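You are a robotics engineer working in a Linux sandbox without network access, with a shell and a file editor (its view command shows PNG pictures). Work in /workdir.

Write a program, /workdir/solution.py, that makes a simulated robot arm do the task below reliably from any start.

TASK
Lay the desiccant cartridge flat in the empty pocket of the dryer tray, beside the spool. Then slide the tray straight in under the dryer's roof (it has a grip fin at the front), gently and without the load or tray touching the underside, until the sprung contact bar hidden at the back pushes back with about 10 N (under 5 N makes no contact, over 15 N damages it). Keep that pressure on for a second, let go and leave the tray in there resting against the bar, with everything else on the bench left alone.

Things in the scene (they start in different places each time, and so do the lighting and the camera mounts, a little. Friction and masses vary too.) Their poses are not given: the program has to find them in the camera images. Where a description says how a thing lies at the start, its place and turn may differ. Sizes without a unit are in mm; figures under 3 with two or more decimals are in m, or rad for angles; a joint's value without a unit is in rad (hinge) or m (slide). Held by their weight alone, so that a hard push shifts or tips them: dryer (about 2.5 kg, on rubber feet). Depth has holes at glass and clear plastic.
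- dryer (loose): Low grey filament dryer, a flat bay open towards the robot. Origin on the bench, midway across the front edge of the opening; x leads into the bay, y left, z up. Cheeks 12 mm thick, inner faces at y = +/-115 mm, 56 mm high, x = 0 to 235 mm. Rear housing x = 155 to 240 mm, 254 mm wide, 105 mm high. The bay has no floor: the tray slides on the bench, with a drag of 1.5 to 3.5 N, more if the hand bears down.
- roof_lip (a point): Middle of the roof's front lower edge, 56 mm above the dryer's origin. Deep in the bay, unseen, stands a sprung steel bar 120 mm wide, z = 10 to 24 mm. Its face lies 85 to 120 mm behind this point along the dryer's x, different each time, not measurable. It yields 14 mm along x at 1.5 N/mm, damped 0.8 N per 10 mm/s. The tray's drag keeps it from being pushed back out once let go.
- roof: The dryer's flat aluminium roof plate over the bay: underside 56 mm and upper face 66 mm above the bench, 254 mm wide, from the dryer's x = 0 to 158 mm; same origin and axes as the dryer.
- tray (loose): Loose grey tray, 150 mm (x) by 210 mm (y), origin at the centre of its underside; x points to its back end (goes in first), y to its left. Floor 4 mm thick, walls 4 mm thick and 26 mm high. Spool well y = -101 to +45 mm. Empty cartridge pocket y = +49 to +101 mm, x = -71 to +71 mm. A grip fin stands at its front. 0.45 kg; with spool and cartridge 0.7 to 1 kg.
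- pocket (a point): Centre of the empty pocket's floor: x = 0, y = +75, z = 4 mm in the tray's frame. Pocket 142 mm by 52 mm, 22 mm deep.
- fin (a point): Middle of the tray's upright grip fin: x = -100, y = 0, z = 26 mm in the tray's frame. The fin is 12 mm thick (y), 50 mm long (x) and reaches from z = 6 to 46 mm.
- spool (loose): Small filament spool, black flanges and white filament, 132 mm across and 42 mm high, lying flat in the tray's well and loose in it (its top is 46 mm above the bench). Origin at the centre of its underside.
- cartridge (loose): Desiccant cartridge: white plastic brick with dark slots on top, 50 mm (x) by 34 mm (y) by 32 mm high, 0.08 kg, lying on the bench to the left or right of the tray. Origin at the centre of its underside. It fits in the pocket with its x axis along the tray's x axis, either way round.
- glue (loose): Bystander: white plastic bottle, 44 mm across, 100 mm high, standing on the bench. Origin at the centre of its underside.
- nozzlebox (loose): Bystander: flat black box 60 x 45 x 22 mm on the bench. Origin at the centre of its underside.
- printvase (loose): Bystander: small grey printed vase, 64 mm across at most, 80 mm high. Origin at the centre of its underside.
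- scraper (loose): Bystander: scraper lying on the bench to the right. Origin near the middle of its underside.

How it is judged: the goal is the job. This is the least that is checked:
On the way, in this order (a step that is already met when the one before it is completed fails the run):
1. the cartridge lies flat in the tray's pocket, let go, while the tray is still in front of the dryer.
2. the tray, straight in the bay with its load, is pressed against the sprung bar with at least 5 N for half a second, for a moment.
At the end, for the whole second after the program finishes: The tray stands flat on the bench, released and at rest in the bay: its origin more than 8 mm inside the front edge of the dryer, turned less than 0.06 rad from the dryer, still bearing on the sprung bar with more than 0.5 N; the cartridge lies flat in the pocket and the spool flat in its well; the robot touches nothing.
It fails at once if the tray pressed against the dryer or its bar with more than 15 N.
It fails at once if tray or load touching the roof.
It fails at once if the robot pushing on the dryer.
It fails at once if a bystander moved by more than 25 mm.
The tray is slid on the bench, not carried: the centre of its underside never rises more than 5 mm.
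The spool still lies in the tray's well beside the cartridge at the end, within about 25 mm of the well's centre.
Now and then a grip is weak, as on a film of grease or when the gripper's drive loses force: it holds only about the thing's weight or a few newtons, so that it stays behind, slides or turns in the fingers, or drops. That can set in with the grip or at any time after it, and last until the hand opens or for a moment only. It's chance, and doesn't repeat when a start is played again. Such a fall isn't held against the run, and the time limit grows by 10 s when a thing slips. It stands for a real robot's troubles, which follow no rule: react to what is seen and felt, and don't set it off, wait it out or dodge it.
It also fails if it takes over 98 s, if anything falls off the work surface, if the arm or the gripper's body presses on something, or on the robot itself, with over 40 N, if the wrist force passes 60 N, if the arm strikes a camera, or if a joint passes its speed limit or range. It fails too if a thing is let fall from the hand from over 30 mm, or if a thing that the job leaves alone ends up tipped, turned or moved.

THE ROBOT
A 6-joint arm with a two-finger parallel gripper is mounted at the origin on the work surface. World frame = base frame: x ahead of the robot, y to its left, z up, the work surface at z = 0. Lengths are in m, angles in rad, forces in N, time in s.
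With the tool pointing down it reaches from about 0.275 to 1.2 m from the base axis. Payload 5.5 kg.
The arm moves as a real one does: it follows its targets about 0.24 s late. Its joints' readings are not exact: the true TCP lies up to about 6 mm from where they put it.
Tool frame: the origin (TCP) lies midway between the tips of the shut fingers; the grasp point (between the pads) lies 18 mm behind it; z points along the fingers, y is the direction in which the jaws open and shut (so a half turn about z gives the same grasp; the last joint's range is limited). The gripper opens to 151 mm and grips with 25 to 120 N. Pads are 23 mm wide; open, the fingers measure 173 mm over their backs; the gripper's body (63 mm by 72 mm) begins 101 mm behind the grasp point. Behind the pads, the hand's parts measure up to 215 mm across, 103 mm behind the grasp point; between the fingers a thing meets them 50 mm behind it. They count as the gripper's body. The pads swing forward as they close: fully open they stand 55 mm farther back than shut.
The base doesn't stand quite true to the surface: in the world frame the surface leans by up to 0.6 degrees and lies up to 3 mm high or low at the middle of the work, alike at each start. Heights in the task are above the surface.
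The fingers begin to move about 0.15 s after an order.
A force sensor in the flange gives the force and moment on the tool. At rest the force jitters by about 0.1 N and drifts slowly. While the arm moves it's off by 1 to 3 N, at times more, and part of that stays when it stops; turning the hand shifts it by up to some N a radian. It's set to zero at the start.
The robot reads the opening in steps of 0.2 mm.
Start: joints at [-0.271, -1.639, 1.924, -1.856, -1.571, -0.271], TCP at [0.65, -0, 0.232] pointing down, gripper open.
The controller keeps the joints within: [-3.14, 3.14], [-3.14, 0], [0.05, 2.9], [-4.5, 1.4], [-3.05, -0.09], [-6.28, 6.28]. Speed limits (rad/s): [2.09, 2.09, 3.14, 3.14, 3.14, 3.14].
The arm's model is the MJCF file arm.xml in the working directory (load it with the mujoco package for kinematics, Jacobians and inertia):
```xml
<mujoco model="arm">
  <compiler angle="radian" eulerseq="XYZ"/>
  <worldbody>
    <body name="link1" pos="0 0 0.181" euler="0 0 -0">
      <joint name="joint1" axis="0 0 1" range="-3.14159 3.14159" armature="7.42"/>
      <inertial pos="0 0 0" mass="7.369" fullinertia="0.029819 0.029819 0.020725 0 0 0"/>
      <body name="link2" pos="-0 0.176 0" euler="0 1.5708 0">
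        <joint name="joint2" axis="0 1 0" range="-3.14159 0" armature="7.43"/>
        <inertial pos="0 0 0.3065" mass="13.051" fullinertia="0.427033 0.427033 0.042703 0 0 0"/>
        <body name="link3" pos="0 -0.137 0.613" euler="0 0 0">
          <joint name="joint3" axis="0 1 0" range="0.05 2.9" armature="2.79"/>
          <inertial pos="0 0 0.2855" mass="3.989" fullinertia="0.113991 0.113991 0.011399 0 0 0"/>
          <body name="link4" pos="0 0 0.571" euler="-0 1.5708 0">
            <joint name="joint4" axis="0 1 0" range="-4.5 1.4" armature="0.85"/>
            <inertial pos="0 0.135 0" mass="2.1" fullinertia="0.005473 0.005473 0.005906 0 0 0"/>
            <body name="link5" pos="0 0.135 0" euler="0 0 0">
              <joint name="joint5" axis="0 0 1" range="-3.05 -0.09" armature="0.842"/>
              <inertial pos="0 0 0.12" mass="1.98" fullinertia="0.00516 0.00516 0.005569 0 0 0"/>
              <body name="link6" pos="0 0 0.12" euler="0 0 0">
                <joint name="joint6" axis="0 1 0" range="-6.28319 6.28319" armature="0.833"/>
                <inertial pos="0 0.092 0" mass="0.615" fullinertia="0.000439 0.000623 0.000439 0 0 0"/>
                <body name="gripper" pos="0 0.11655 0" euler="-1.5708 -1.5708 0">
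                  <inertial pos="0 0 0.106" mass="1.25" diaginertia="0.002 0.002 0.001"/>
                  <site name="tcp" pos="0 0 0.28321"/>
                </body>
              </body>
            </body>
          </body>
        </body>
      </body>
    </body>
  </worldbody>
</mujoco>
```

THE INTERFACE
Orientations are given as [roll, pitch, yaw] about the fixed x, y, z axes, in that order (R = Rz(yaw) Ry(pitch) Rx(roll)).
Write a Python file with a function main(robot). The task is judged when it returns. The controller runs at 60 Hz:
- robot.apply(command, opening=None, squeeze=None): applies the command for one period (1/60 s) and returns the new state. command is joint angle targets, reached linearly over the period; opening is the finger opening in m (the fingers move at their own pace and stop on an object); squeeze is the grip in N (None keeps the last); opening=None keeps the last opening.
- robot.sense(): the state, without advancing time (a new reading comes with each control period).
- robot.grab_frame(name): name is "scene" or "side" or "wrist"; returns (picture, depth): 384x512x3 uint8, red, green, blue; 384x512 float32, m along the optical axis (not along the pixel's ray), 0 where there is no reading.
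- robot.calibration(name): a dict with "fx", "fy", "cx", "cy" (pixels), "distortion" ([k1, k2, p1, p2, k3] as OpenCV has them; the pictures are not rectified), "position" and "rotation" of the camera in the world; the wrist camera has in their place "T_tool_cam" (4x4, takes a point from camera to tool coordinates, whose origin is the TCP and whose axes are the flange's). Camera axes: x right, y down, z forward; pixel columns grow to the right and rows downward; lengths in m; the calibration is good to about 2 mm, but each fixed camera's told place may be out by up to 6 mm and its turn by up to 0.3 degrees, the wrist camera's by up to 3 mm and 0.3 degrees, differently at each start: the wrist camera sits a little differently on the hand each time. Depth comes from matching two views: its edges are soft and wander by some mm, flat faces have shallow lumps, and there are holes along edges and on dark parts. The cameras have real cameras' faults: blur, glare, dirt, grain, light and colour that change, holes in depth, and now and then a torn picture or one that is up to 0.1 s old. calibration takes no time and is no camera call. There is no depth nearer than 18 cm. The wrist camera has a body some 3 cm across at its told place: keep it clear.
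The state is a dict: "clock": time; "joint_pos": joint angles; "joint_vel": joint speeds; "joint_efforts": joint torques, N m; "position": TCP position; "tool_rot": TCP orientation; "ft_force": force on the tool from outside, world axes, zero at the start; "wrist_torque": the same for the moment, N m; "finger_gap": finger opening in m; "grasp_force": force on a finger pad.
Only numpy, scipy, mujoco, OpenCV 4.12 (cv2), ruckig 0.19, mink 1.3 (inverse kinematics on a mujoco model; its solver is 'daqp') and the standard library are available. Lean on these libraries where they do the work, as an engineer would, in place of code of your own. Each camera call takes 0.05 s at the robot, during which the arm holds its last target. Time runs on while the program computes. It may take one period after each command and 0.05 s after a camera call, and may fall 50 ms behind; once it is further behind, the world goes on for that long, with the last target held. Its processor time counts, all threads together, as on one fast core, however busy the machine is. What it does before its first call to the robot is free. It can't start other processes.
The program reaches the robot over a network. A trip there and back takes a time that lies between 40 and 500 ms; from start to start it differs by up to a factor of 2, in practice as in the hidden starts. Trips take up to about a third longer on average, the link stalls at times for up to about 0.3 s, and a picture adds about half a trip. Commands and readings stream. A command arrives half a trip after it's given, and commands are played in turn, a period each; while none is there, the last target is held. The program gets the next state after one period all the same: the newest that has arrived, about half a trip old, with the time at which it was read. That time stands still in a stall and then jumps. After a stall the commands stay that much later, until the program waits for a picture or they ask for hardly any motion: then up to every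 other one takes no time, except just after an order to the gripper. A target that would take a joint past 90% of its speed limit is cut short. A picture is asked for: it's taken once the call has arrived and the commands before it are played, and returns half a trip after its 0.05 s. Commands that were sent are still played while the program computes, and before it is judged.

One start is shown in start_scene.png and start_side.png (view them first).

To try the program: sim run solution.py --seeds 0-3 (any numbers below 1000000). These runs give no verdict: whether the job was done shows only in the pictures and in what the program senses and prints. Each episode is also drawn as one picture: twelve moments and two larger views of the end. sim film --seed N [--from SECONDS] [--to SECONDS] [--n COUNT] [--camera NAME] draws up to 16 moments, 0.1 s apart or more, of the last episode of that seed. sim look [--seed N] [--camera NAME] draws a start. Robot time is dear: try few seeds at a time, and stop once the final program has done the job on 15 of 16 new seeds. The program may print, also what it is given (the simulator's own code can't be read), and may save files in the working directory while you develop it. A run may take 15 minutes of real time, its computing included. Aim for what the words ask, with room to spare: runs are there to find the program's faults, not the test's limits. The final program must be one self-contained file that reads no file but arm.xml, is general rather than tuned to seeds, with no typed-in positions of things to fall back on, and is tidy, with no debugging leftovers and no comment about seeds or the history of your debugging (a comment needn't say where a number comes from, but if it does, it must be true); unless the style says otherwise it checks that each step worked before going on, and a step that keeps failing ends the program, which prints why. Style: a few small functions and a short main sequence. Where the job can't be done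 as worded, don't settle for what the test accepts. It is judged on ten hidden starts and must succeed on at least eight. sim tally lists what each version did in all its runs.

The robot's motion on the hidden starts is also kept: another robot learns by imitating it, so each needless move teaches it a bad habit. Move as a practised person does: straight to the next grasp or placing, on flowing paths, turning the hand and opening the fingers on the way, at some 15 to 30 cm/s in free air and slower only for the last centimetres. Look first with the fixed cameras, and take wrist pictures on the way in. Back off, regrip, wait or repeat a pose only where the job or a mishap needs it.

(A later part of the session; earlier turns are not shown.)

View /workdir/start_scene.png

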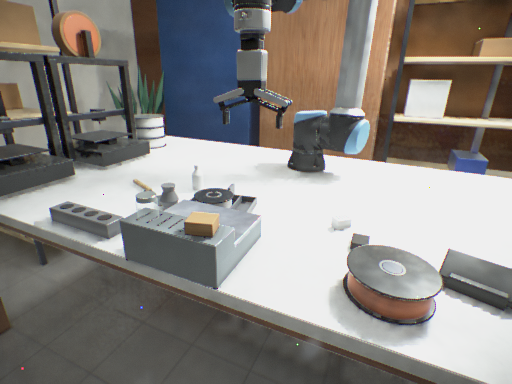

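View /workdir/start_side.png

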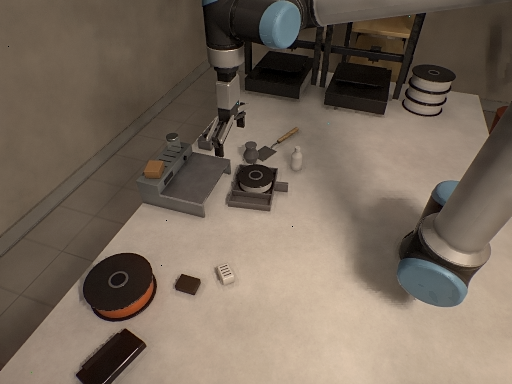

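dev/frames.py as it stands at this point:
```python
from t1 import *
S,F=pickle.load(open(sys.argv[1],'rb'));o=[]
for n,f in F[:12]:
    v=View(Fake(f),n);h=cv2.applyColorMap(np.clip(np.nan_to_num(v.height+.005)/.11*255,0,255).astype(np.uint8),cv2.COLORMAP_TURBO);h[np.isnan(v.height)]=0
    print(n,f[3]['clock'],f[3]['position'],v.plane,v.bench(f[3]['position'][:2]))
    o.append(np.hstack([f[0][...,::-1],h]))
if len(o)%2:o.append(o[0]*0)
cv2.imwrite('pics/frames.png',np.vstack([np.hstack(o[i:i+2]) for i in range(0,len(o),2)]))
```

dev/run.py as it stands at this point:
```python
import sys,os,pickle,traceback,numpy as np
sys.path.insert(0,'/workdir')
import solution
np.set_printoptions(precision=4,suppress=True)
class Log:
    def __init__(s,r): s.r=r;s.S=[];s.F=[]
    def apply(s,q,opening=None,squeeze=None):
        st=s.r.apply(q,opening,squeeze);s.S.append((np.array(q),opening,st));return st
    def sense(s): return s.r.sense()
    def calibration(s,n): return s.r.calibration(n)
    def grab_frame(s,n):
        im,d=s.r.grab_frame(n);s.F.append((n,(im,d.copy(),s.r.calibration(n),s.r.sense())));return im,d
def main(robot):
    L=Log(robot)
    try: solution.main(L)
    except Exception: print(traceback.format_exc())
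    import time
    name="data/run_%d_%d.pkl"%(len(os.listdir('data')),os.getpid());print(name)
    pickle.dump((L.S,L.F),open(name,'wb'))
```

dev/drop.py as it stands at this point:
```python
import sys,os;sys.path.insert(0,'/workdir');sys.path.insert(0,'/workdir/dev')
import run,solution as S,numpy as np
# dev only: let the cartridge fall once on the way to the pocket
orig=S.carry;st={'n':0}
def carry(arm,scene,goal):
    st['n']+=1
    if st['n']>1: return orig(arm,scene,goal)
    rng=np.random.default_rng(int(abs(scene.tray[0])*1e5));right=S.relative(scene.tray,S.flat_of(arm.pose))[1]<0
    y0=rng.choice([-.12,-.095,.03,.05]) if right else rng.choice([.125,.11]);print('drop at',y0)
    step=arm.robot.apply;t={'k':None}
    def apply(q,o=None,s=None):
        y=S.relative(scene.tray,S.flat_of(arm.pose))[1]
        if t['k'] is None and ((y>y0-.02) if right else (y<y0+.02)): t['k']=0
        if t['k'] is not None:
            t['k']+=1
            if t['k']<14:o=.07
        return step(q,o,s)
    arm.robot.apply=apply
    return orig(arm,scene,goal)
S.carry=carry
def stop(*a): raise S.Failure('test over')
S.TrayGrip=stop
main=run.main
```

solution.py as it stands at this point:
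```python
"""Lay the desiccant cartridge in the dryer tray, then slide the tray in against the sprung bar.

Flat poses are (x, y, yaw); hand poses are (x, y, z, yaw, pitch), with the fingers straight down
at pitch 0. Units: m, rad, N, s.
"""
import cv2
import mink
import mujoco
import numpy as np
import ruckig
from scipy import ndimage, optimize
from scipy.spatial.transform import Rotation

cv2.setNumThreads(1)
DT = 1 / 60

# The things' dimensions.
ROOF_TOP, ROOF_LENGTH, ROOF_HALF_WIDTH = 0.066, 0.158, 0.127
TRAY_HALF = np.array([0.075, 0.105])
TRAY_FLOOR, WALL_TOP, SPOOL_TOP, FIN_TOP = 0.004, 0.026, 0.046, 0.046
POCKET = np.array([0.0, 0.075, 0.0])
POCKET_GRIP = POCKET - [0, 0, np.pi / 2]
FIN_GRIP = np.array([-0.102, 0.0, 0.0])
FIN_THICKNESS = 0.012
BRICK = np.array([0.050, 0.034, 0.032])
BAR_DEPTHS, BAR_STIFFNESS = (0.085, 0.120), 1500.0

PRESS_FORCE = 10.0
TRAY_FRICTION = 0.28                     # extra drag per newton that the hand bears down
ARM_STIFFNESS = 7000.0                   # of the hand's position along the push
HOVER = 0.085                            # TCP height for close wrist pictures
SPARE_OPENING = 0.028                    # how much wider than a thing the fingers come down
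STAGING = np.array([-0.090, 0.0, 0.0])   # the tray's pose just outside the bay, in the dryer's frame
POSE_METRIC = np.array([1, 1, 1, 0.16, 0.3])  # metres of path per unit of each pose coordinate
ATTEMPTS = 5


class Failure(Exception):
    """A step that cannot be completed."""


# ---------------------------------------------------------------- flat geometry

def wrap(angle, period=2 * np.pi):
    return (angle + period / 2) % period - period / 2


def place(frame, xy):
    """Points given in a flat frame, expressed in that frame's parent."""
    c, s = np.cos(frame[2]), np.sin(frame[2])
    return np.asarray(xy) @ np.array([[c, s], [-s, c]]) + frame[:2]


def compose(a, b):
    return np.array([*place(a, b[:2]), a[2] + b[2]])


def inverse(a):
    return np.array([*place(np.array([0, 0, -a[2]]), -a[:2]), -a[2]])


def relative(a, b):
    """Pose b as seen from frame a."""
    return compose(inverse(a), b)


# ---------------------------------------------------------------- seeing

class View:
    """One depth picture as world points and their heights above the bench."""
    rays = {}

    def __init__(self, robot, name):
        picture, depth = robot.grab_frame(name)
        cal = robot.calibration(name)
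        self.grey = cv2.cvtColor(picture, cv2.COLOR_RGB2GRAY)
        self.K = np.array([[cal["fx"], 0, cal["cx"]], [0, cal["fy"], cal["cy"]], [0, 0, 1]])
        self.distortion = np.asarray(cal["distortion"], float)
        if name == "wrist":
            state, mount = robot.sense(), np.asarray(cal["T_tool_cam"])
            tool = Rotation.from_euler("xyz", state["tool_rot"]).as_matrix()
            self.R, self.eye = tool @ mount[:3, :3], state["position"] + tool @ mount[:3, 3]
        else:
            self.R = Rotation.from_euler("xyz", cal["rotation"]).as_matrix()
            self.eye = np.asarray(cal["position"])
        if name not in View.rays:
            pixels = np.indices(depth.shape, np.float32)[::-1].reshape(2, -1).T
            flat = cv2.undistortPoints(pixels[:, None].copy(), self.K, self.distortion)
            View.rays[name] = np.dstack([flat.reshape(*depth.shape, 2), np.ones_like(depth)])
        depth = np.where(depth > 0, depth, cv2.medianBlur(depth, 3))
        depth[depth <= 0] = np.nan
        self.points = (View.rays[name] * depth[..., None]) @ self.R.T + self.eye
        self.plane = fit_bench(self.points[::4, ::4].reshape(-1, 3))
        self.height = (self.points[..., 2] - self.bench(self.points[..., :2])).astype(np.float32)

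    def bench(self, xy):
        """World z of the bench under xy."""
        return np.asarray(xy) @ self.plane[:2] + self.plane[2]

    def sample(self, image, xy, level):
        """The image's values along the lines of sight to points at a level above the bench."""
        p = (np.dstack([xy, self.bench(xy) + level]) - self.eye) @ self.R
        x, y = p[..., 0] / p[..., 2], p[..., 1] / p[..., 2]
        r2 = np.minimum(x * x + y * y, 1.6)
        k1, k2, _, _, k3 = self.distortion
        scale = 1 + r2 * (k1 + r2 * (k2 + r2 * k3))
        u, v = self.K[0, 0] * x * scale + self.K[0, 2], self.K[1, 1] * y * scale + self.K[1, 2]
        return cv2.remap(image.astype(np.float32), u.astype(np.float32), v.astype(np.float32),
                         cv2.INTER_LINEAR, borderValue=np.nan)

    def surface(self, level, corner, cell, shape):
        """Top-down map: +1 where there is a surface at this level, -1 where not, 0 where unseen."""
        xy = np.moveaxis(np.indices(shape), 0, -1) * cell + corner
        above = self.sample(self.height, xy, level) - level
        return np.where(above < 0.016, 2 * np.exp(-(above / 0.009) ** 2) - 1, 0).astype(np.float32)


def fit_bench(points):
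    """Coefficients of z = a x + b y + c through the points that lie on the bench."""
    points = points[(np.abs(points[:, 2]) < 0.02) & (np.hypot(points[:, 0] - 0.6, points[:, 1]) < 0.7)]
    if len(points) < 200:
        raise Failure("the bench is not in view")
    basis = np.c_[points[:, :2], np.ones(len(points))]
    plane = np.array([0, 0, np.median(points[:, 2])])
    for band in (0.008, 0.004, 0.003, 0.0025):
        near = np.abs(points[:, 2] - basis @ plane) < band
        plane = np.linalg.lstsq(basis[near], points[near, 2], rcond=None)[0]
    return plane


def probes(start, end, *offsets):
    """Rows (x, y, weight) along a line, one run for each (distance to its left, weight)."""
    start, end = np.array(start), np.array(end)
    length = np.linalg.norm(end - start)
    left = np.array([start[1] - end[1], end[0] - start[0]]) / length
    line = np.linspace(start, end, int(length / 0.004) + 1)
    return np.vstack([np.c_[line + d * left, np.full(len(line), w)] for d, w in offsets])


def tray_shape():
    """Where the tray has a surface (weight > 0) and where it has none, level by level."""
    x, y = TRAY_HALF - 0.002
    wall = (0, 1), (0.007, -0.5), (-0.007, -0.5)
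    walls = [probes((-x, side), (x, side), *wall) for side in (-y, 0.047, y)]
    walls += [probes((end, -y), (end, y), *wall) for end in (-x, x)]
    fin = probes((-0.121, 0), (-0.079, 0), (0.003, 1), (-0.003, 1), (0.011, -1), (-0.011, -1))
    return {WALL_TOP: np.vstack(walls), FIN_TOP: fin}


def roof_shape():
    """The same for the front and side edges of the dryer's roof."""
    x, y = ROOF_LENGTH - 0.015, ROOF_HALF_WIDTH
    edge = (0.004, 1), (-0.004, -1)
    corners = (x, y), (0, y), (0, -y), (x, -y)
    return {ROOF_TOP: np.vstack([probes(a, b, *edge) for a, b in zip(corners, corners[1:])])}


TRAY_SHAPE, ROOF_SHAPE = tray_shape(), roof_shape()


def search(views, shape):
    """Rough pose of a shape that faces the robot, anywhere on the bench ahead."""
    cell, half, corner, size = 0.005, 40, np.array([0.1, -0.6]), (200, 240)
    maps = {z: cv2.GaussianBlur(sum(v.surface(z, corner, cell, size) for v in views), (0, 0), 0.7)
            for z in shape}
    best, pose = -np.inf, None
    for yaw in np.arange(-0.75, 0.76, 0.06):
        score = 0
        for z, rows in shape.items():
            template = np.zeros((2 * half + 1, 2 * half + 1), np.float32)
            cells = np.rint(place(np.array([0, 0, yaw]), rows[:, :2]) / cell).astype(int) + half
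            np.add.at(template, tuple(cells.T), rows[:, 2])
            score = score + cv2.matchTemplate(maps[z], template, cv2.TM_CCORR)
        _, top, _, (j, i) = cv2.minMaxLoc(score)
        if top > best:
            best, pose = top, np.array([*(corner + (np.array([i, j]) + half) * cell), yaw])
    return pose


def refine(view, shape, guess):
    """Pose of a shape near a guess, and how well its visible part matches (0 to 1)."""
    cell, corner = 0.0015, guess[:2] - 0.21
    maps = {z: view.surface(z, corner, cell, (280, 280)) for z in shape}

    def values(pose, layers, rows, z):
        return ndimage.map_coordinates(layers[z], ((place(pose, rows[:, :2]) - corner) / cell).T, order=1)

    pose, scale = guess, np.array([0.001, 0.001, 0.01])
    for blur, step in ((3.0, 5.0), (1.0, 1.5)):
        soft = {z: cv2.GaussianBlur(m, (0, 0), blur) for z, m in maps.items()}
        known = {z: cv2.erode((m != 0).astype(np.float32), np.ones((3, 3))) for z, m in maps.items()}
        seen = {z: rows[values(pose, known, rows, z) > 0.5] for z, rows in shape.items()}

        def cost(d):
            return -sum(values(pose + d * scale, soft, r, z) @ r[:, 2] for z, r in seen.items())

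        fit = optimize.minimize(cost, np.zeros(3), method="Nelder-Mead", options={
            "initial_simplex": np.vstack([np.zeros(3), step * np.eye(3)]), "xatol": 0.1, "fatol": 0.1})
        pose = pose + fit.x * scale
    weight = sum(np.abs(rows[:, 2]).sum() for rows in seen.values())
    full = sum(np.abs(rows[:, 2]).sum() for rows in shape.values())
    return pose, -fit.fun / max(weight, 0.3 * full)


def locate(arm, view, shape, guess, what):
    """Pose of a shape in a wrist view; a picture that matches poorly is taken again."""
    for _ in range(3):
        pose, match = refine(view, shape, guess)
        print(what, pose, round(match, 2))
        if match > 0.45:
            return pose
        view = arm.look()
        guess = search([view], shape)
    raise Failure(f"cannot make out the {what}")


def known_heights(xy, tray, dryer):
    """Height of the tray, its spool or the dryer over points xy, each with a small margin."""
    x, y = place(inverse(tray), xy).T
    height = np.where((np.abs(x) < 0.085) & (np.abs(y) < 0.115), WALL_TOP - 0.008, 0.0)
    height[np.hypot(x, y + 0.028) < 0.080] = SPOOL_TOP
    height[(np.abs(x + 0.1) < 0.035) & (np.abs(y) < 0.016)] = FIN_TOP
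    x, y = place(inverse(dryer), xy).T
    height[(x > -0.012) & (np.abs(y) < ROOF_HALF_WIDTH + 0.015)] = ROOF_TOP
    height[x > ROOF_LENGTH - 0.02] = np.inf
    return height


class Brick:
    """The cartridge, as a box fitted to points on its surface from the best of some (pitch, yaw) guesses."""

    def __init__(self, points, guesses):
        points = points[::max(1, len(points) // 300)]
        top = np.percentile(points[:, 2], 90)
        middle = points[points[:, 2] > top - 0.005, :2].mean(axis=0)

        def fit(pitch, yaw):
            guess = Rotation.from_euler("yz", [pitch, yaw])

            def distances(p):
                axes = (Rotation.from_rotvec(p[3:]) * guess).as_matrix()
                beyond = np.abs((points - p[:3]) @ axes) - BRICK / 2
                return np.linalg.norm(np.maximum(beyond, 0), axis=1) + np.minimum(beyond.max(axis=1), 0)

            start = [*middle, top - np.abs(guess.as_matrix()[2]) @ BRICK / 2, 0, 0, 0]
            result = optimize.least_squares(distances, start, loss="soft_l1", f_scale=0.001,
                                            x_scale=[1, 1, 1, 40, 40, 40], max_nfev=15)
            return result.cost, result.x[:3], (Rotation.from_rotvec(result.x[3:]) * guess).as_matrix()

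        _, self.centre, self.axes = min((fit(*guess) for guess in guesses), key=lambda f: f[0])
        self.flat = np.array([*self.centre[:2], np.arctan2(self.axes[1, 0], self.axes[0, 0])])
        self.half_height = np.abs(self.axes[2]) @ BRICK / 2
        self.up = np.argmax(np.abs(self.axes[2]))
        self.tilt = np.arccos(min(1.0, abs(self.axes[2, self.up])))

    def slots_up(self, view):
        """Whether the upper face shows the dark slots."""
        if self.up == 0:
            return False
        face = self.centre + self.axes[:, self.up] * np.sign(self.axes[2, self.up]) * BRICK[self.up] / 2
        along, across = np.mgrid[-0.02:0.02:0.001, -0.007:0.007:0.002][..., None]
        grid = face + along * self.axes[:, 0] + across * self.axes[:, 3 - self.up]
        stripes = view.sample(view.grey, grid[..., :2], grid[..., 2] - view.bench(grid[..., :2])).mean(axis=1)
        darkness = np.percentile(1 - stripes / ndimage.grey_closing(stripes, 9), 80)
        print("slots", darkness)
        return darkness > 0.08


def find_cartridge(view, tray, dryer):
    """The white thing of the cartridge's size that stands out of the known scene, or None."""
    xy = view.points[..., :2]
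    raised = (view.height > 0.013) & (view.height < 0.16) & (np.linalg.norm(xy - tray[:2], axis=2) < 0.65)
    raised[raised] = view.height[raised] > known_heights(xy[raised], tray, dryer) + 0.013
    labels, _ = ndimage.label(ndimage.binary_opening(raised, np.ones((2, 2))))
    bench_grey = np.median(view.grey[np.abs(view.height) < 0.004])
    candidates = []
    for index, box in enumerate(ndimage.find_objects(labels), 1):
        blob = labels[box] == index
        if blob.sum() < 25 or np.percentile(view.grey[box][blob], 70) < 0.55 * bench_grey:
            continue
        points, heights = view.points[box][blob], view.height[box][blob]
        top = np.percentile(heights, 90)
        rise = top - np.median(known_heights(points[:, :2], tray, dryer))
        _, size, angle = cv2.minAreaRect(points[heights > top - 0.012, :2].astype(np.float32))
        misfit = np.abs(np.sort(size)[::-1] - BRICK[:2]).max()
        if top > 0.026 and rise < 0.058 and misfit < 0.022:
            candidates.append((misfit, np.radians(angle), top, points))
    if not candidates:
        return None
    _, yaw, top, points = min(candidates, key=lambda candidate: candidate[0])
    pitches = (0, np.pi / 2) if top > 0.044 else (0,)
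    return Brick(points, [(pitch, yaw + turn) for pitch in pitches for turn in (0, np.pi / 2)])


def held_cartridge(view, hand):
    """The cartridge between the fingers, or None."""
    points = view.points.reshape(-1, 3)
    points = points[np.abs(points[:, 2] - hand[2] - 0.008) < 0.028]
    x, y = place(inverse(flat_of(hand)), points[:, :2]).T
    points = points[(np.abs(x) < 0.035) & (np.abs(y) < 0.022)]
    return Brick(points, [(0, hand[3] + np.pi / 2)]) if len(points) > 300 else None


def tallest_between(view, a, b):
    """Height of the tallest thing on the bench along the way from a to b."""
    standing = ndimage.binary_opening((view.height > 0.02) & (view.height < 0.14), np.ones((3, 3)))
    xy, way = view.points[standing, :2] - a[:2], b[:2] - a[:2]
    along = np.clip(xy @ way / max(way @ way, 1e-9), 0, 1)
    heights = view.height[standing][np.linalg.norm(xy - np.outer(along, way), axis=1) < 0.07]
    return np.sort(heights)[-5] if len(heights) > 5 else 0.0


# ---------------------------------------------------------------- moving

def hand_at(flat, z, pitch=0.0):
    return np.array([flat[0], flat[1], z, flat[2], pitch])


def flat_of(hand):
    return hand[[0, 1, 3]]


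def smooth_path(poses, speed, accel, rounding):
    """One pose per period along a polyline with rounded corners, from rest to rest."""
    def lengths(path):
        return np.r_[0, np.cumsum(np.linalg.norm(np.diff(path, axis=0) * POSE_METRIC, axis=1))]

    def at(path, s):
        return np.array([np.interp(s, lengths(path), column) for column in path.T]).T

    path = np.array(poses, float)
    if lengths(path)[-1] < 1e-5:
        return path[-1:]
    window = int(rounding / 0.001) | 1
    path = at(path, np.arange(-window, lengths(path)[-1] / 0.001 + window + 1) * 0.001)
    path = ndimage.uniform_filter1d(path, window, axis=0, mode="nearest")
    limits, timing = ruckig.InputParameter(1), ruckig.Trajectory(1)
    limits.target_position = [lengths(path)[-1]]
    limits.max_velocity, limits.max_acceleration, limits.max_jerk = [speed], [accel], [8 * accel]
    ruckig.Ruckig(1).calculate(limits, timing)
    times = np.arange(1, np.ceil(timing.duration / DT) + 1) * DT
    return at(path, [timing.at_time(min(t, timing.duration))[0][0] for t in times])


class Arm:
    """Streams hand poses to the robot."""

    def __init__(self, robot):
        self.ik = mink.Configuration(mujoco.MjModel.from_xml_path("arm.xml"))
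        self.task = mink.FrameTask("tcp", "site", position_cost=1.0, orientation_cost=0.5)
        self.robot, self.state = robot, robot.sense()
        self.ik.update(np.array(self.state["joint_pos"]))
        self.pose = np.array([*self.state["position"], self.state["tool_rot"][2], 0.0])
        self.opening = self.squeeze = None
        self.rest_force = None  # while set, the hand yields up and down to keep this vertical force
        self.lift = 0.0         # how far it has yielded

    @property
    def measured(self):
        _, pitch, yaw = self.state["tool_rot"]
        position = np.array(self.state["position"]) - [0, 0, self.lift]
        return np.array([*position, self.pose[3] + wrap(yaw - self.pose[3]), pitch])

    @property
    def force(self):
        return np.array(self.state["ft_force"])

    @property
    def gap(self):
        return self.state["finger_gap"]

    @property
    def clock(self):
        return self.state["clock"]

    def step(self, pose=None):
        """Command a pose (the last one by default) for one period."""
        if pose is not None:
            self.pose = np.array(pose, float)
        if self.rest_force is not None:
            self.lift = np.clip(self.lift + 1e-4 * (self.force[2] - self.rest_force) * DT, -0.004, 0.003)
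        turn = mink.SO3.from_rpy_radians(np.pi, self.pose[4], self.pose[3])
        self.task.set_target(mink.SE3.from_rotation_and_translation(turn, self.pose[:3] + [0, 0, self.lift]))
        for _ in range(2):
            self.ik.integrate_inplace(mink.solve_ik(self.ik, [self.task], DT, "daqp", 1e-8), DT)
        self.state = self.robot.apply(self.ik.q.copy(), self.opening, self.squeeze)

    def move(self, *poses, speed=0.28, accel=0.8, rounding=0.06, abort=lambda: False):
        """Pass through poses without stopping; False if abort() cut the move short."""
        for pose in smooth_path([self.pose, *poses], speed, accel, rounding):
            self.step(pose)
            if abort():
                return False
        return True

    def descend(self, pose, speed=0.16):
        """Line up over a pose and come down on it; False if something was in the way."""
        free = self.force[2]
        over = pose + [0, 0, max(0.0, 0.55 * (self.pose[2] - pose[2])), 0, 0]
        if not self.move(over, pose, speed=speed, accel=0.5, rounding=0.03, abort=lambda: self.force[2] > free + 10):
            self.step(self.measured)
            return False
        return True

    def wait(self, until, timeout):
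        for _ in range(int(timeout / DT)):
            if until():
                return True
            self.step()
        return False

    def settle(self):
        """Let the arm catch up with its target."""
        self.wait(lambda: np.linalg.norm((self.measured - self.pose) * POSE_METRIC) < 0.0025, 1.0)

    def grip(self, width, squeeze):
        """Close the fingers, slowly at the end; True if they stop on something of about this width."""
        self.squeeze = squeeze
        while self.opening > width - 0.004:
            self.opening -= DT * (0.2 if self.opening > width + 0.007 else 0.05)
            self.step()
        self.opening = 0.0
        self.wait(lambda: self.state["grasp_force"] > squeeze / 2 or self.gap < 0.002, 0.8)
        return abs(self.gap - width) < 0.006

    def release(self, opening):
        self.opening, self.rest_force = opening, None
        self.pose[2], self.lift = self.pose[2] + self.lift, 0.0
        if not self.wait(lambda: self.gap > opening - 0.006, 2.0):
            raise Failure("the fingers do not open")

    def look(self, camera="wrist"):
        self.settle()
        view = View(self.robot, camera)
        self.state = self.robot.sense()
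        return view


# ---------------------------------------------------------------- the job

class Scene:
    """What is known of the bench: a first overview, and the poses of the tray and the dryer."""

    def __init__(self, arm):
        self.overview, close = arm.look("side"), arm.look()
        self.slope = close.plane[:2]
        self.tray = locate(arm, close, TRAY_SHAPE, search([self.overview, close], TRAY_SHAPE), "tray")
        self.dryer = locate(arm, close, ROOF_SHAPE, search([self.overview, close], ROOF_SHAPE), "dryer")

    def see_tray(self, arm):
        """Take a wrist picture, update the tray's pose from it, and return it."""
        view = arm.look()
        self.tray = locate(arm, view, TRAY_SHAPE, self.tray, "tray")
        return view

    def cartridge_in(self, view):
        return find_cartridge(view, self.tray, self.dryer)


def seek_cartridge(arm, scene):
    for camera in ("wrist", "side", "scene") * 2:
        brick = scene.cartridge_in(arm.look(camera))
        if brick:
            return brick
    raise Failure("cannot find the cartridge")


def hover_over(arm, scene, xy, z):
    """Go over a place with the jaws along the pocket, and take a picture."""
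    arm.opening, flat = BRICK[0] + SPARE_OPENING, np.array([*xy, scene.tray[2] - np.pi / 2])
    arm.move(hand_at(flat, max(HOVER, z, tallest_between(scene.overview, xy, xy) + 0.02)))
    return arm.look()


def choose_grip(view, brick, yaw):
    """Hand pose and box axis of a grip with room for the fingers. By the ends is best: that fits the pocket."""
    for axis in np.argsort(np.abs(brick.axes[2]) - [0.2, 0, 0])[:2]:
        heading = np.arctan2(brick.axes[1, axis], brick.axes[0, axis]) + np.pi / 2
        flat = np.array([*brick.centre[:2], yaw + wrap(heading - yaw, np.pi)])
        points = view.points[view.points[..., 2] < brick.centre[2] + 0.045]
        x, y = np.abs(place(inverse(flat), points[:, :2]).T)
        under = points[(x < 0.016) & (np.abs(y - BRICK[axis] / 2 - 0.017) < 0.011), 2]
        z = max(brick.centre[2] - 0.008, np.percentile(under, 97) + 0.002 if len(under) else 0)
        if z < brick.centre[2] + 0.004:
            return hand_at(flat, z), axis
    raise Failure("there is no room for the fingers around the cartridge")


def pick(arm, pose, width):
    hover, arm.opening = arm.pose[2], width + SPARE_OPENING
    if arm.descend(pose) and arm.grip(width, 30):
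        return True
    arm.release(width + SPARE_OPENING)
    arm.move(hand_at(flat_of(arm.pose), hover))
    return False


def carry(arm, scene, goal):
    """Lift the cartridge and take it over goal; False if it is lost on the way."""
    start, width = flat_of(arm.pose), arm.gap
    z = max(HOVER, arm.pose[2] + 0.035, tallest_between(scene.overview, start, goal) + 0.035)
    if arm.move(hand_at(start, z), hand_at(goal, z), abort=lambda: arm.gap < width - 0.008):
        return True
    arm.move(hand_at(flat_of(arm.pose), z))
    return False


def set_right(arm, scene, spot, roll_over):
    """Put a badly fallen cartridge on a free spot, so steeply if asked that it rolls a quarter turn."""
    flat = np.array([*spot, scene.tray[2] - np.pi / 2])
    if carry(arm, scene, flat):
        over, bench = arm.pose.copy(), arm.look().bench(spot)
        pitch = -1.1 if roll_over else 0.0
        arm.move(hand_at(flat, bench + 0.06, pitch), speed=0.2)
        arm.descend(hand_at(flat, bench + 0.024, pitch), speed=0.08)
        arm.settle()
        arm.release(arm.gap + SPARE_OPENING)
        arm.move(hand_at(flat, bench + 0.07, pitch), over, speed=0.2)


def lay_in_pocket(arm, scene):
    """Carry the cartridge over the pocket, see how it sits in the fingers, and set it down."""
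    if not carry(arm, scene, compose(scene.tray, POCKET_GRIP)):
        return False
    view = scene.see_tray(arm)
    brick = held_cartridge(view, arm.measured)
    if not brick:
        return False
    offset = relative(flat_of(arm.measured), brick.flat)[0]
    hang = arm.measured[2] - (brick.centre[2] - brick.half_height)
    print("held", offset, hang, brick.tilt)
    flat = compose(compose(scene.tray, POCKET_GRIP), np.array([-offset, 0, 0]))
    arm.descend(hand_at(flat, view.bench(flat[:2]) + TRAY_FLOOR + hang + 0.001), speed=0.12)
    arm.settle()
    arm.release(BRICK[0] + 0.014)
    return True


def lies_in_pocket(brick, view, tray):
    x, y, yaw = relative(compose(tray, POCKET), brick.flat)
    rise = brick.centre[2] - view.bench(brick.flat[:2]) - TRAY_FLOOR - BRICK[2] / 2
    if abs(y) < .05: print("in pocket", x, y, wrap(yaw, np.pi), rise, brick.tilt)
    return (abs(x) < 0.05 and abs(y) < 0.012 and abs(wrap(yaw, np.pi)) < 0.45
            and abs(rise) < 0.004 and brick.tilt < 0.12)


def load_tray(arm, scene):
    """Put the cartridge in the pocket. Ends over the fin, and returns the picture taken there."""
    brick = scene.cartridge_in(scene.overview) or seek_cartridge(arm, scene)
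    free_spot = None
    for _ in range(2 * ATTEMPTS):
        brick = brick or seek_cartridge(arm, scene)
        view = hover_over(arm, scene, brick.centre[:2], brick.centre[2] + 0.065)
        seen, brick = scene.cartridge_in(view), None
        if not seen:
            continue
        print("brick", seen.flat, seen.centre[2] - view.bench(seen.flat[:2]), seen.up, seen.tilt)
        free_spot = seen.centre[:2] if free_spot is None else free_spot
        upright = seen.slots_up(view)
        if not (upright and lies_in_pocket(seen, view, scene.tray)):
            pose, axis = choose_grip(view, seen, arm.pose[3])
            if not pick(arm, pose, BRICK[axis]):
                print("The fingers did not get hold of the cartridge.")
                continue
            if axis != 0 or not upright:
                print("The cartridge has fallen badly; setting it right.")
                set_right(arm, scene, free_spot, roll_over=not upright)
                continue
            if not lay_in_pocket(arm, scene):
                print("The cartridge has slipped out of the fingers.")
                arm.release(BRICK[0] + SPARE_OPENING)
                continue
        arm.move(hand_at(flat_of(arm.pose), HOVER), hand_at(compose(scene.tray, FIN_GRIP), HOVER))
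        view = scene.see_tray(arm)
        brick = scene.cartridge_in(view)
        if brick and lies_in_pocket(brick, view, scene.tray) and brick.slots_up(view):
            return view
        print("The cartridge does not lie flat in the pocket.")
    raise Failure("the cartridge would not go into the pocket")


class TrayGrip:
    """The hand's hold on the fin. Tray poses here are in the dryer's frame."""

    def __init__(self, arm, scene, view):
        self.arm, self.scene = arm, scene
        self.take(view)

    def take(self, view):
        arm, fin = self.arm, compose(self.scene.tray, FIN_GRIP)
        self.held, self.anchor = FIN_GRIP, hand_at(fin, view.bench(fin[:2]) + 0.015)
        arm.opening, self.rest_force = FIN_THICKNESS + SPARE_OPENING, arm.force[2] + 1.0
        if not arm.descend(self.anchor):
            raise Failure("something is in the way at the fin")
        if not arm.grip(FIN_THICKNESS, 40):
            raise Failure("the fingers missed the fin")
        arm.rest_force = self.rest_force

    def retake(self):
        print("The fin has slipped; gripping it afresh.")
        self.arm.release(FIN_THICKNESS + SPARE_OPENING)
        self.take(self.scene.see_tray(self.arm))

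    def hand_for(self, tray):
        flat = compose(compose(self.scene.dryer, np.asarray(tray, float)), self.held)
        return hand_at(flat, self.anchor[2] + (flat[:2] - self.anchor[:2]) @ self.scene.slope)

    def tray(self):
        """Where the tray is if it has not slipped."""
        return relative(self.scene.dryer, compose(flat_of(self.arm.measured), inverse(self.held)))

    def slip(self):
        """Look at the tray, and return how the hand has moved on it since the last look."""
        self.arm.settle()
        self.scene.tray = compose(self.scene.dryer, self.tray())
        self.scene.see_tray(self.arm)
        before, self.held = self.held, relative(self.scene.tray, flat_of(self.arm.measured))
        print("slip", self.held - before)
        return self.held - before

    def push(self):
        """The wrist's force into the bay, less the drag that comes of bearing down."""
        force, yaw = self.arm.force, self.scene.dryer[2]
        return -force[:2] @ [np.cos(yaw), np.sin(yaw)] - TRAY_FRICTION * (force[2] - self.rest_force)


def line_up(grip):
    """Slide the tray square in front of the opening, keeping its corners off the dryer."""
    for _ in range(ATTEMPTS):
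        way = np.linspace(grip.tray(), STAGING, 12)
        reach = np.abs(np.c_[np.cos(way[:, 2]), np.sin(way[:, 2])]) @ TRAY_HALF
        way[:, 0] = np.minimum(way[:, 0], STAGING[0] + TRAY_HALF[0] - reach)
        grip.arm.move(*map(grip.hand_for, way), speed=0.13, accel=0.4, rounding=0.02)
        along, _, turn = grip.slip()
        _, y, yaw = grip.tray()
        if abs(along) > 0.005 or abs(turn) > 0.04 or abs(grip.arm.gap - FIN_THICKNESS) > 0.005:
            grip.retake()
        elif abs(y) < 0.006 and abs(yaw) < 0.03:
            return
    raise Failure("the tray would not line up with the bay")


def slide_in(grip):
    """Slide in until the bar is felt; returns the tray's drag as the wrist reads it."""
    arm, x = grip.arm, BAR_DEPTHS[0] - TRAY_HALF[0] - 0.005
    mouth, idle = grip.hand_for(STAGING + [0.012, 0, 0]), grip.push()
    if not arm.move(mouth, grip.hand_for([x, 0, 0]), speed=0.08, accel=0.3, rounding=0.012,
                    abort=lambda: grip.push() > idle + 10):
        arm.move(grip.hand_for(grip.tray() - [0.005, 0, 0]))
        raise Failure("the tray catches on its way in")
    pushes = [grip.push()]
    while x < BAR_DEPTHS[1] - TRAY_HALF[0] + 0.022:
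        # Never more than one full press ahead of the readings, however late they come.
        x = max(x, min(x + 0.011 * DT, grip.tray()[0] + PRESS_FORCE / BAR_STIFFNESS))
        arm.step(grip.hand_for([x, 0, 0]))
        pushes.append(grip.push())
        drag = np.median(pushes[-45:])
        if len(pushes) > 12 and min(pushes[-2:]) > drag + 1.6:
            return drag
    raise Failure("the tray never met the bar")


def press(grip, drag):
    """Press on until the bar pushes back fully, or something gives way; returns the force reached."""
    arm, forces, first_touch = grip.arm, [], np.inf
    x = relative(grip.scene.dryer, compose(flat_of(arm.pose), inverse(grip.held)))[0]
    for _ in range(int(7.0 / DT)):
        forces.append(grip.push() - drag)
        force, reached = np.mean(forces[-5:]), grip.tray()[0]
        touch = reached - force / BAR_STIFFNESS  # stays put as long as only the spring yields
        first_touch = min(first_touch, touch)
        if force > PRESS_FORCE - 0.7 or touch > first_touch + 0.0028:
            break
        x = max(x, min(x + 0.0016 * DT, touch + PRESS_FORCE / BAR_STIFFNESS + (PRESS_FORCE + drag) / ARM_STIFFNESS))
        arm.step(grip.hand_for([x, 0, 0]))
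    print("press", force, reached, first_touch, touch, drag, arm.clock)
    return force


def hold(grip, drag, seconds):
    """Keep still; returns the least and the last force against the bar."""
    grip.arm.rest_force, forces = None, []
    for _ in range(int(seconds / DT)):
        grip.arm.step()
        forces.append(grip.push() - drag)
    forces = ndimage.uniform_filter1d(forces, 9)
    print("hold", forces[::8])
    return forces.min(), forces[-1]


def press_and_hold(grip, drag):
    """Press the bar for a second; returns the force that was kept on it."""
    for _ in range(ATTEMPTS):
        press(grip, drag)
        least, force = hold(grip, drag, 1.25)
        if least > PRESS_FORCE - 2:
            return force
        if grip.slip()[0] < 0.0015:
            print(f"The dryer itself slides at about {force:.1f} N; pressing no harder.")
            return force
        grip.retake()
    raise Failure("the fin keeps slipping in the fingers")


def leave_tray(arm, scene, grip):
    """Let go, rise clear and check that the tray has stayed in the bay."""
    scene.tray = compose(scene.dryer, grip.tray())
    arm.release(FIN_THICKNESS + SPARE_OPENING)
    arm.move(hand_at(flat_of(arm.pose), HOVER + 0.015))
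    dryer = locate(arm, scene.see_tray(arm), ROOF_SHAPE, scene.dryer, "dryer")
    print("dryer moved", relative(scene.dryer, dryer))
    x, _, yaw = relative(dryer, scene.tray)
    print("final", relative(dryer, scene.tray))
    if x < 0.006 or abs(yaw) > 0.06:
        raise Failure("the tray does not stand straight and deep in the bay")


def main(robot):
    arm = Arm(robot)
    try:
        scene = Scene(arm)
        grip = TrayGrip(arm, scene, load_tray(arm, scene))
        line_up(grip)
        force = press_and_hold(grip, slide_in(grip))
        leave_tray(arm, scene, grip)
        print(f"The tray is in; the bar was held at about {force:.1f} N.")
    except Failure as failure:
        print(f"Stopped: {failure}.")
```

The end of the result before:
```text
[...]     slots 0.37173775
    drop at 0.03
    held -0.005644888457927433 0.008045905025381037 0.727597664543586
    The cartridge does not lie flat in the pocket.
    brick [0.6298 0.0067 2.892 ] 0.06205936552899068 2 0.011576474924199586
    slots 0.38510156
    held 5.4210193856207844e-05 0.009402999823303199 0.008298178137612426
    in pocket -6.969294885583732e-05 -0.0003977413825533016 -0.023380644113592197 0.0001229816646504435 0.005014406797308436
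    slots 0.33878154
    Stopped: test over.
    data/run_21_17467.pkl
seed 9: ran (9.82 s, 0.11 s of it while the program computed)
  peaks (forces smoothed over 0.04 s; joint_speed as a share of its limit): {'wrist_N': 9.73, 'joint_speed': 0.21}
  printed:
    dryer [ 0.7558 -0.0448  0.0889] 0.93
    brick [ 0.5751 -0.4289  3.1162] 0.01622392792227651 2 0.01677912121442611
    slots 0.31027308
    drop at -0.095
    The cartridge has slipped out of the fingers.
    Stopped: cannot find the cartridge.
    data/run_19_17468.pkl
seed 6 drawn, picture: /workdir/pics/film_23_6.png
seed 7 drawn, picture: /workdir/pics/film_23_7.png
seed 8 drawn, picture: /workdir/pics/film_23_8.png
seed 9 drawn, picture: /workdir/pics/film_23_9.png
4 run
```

```bash
cd /workdir; python dev/frames.py data/run_19_*
```

View /workdir/pics/frames.png

```text
side 0.1167 [ 0.65  -0.     0.232] [-0.0032 -0.0005 -0.0068] -0.008873699091506173
wrist 0.275 [ 0.65  -0.     0.232] [ 0.0091 -0.0091 -0.0035] 0.0023483098256611833
wrist 3.3083 [ 0.5796 -0.4192  0.0852] [ 0.002  -0.0132 -0.002 ] 0.0046934965848131035
wrist 7.7167 [ 0.6591 -0.0118  0.1125] [ 0.0044 -0.0097 -0.0004] 0.0026187380471579193
side 7.8667 [ 0.6591 -0.0117  0.1125] [-0.0035 -0.0008 -0.0067] -0.008978711723204896
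scene 8.0167 [ 0.6591 -0.0116  0.1125] [ 0.0013 -0.0012 -0.0013] -0.00047970919437543516
wrist 8.175 [ 0.6591 -0.0116  0.1125] [ 0.0043 -0.0096 -0.0003] 0.002595087954834193
side 8.3333 [ 0.6591 -0.0116  0.1125] [-0.0031 -0.0009 -0.0069] -0.008932119366825003
scene 8.4833 [ 0.6591 -0.0116  0.1125] [ 0.0021 -0.0009 -0.0019] -0.0005103856548081234
```

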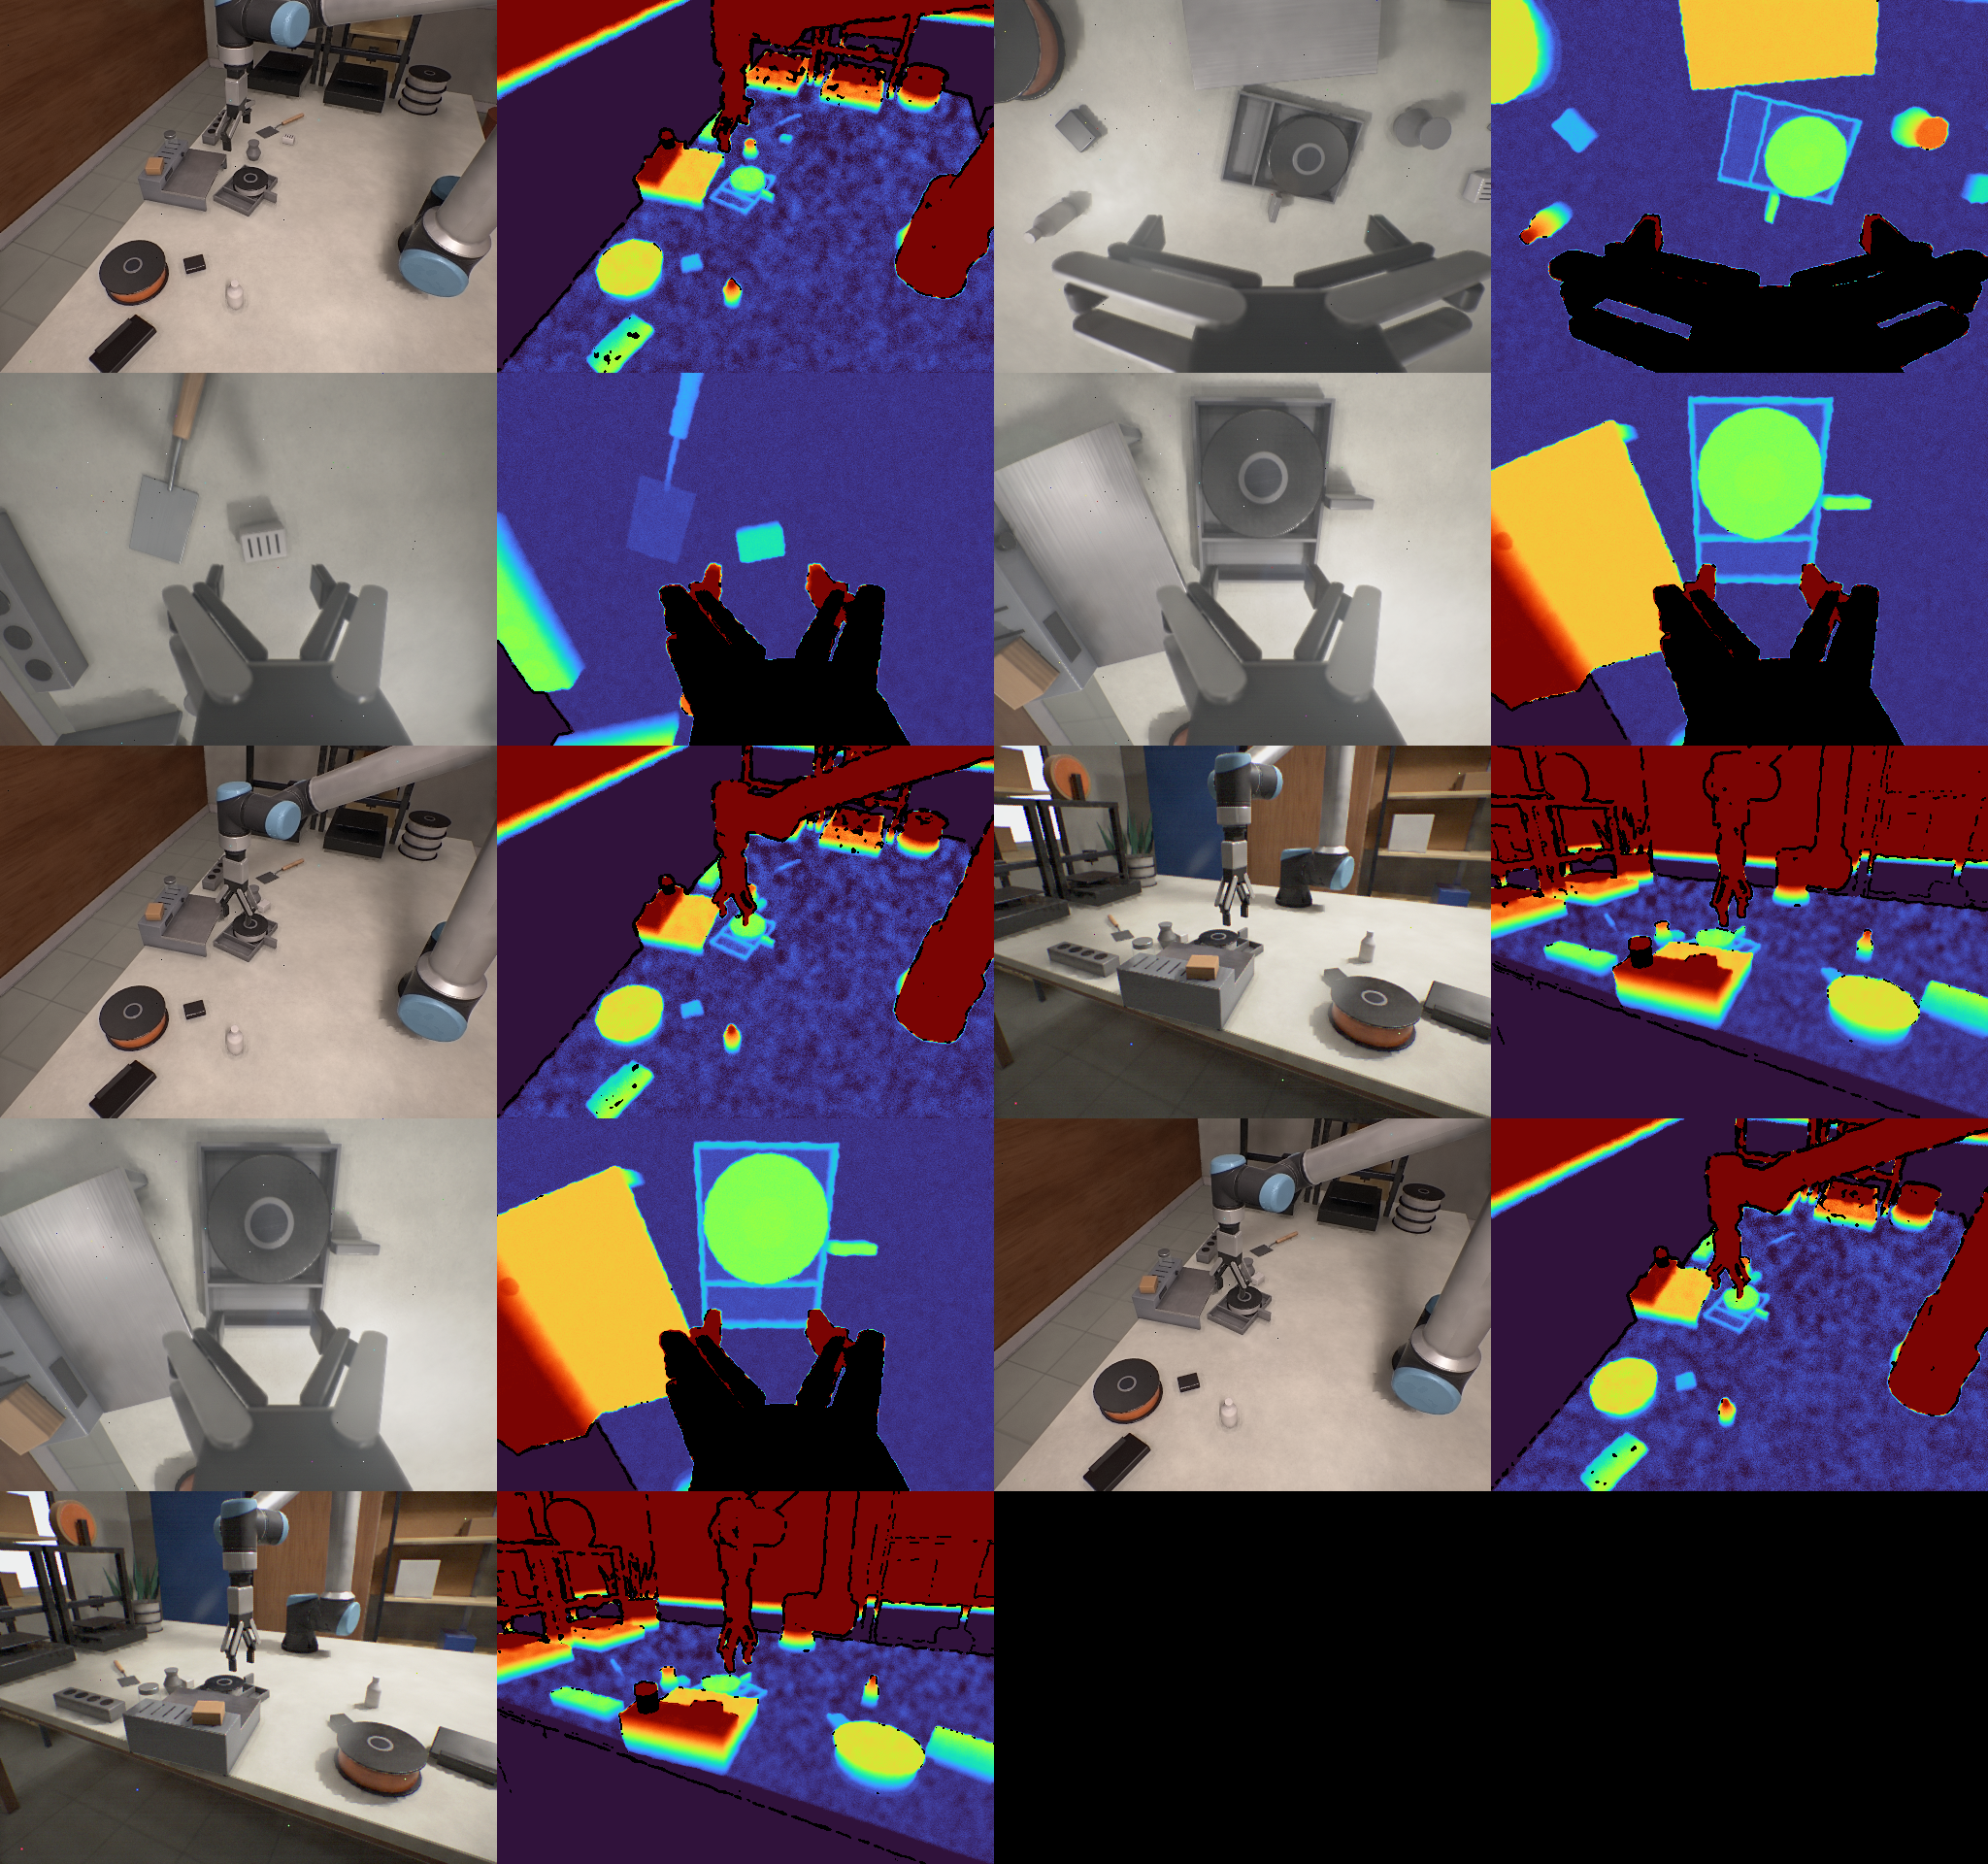

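```bash
cd /workdir; python - <<'E'
s=open('solution.py').read()
def between(a,b,new):
    global s
    i=s.index(a);j=s.index(b,i);s=s[:i]+new+s[j:]
between('def seek_cartridge','def hover_over','''def seek_cartridge(arm, scene, last_seen):
    """Find the cartridge from where the hand is or, failing that, from high over the way it was taken."""
    vantage = hand_at([*((last_seen + scene.tray[:2]) / 2 - [0.08, 0]), 0], 0.23)
    for move_up in (False, True):
        if move_up:
            arm.move(arm.pose + [0, 0, 0.04, 0, 0], vantage)
        for camera in ("wrist", "side", "scene"):
            brick = scene.cartridge_in(arm.look(camera))
            if brick:
                return brick
    raise Failure("cannot find the cartridge")


''')
s=s.replace('''    points = points[(np.abs(x) < 0.035) & (np.abs(y) < 0.022)]
    return Brick(points, [(0, hand[3] + np.pi / 2)]) if len(points) > 300 else None''','''    if np.count_nonzero(np.hypot(x, y) < 0.015) < 300:
        return None
    return Brick(points[(np.abs(x) < 0.035) & (np.abs(y) < 0.022)], [(0, hand[3] + np.pi / 2)])''')
s=s.replace('''    if not brick:
        return False
    offset''','''    if not brick or arm.gap < BRICK[0] - 0.008:
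        return False
    offset''')
s=s.replace('''    brick = scene.cartridge_in(scene.overview) or seek_cartridge(arm, scene)
    free_spot = None
''','''    brick = scene.cartridge_in(scene.overview) or seek_cartridge(arm, scene, scene.tray[:2])
    free_spot = brick.centre[:2]
''')
s=s.replace("brick or seek_cartridge(arm, scene)","brick or seek_cartridge(arm, scene, free_spot)")
s=s.replace("        free_spot = seen.centre[:2] if free_spot is None else free_spot\n","")
open('solution.py','w').write(s)
E
cat > dev/roll.py <<'E'
import sys;sys.path.insert(0,'/workdir');sys.path.insert(0,'/workdir/dev')
import run,solution as S,numpy as np
def m(robot):
    arm=S.Arm(robot);sc=S.Scene(arm);b=sc.cartridge_in(sc.overview)
    v=S.hover_over(arm,sc,b.centre[:2],0);b=sc.cartridge_in(v);pose,ax=S.choose_grip(v,b,arm.pose[3])
    if b.centre[1]>0: pose[3]+=np.pi/2*(1 if pose[3]<-1.57 else -1);ax=1
    S.pick(arm,pose,S.BRICK[ax]);S.set_right(arm,sc,b.centre[:2],True)
    S.load_tray(arm,sc);print('ok',arm.clock)
S.main=m
main=run.main
E
sim run dev/roll.py --seeds 7,8 | grep -v '^    tray'; sim run dev/drop.py --seeds 9 | grep -v '^    tray'
```

```text
seed 7: ran (75.58 s, 0.29 s of it while the program computed)
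  peaks (forces smoothed over 0.04 s; joint_speed as a share of its limit): {'wrist_N': 14.74, 'joint_speed': 0.56}
  printed:
    dryer [ 0.7455  0.0674 -0.1039] 0.92
    brick [0.4945 0.4273 1.7175] 0.03382770836390079 2 0.008871364959030483
    slots 0.004330576
    The fingers did not get hold of the cartridge.
    brick [ 0.495   0.4285 -2.9851] 0.0249709986985785 0 0.0082276326618201
    The cartridge has fallen badly; setting it right.
    brick [0.4951 0.4067 1.6742] 0.018032466555684107 2 0.01076124903639317
    slots 0.00087310077
    The cartridge has fallen badly; setting it right.
    brick [0.4924 0.4084 3.132 ] 0.015985632245919954 2 0.008216923402189909
    slots 0.0
    The cartridge has fallen badly; setting it right.
    brick [0.4944 0.414  0.1308] 0.0179924042689859 2 0.009497556714448671
    slots 0.00093698554
    The cartridge has fallen badly; setting it right.
    brick [0.4938 0.4116 0.1932] 0.01610664965917266 2 0.013404228438614862
    slots 0.35616577
    held 0.0012874663113532558 0.009619288751580565 0.017440724073923514
    in pocket 0.0007284414877396506 -0.000910606260464168 -0.020759152106796463 -4.079381669856025e-06 0.02098053711470595
    slots 0.2952955
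    ok 74.0333
    data/run_24_22095.pkl
seed 8: ran (52.07 s, 0.24 s of it while the program computed)
  peaks (forces smoothed over 0.04 s; joint_speed as a share of its limit): {'wrist_N': 15.04, 'joint_speed': 0.54}
  printed:
    dryer [0.7335 0.0831 0.0939] 0.93
    brick [ 0.5594 -0.169   2.9677] 0.017912880766911346 2 0.012669804258425867
    slots 0.0017162487
    The cartridge has fallen badly; setting it right.
    brick [ 0.5512 -0.1848  2.8861] 0.0159523915228653 2 0.006676371074386607
    slots 0.00011268897
    The cartridge has fallen badly; setting it right.
    brick [ 0.5533 -0.1807  2.9413] 0.01796475143926622 2 0.014612818489620918
    slots 0.002323747
    The cartridge has fallen badly; setting it right.
    brick [ 0.5493 -0.1859  2.928 ] 0.016005871843223263 2 0.01894751992298542
    slots 0.37204957
    held 0.0006447787135130667 0.009003132176186049 0.0014675579309991718
    in pocket -0.0005679052226427173 -0.00046060075837767167 0.02720780802134115 3.992809600828623e-06 0.004795375611676368
    slots 0.31933746
    ok 50.575
    data/run_23_22096.pkl
seed 7 drawn, picture: /workdir/pics/film_25_7.png
seed 8 drawn, picture: /workdir/pics/film_25_8.png
2 run
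seed 9: ran (16.38 s, 0.1 s of it while the program computed)
  peaks (forces smoothed over 0.04 s; joint_speed as a share of its limit): {'wrist_N': 10.14, 'joint_speed': 0.5}
  printed:
    dryer [ 0.7558 -0.0448  0.0889] 0.93
    brick [ 0.5754 -0.4288  3.1093] 0.01615323433487566 2 0.01678928637426878
    slots 0.35970637
    drop at -0.095
    The cartridge has slipped out of the fingers.
    brick [ 0.5727 -0.4285  3.114 ] 0.01603089966006837 2 0.031223502166459825
    slots 0.3382523
    The cartridge has slipped out of the fingers.
    Stopped: cannot find the cartridge.
    data/run_25_25126.pkl
seed 9 drawn, picture: /workdir/pics/film_26_9.png
1 run
```

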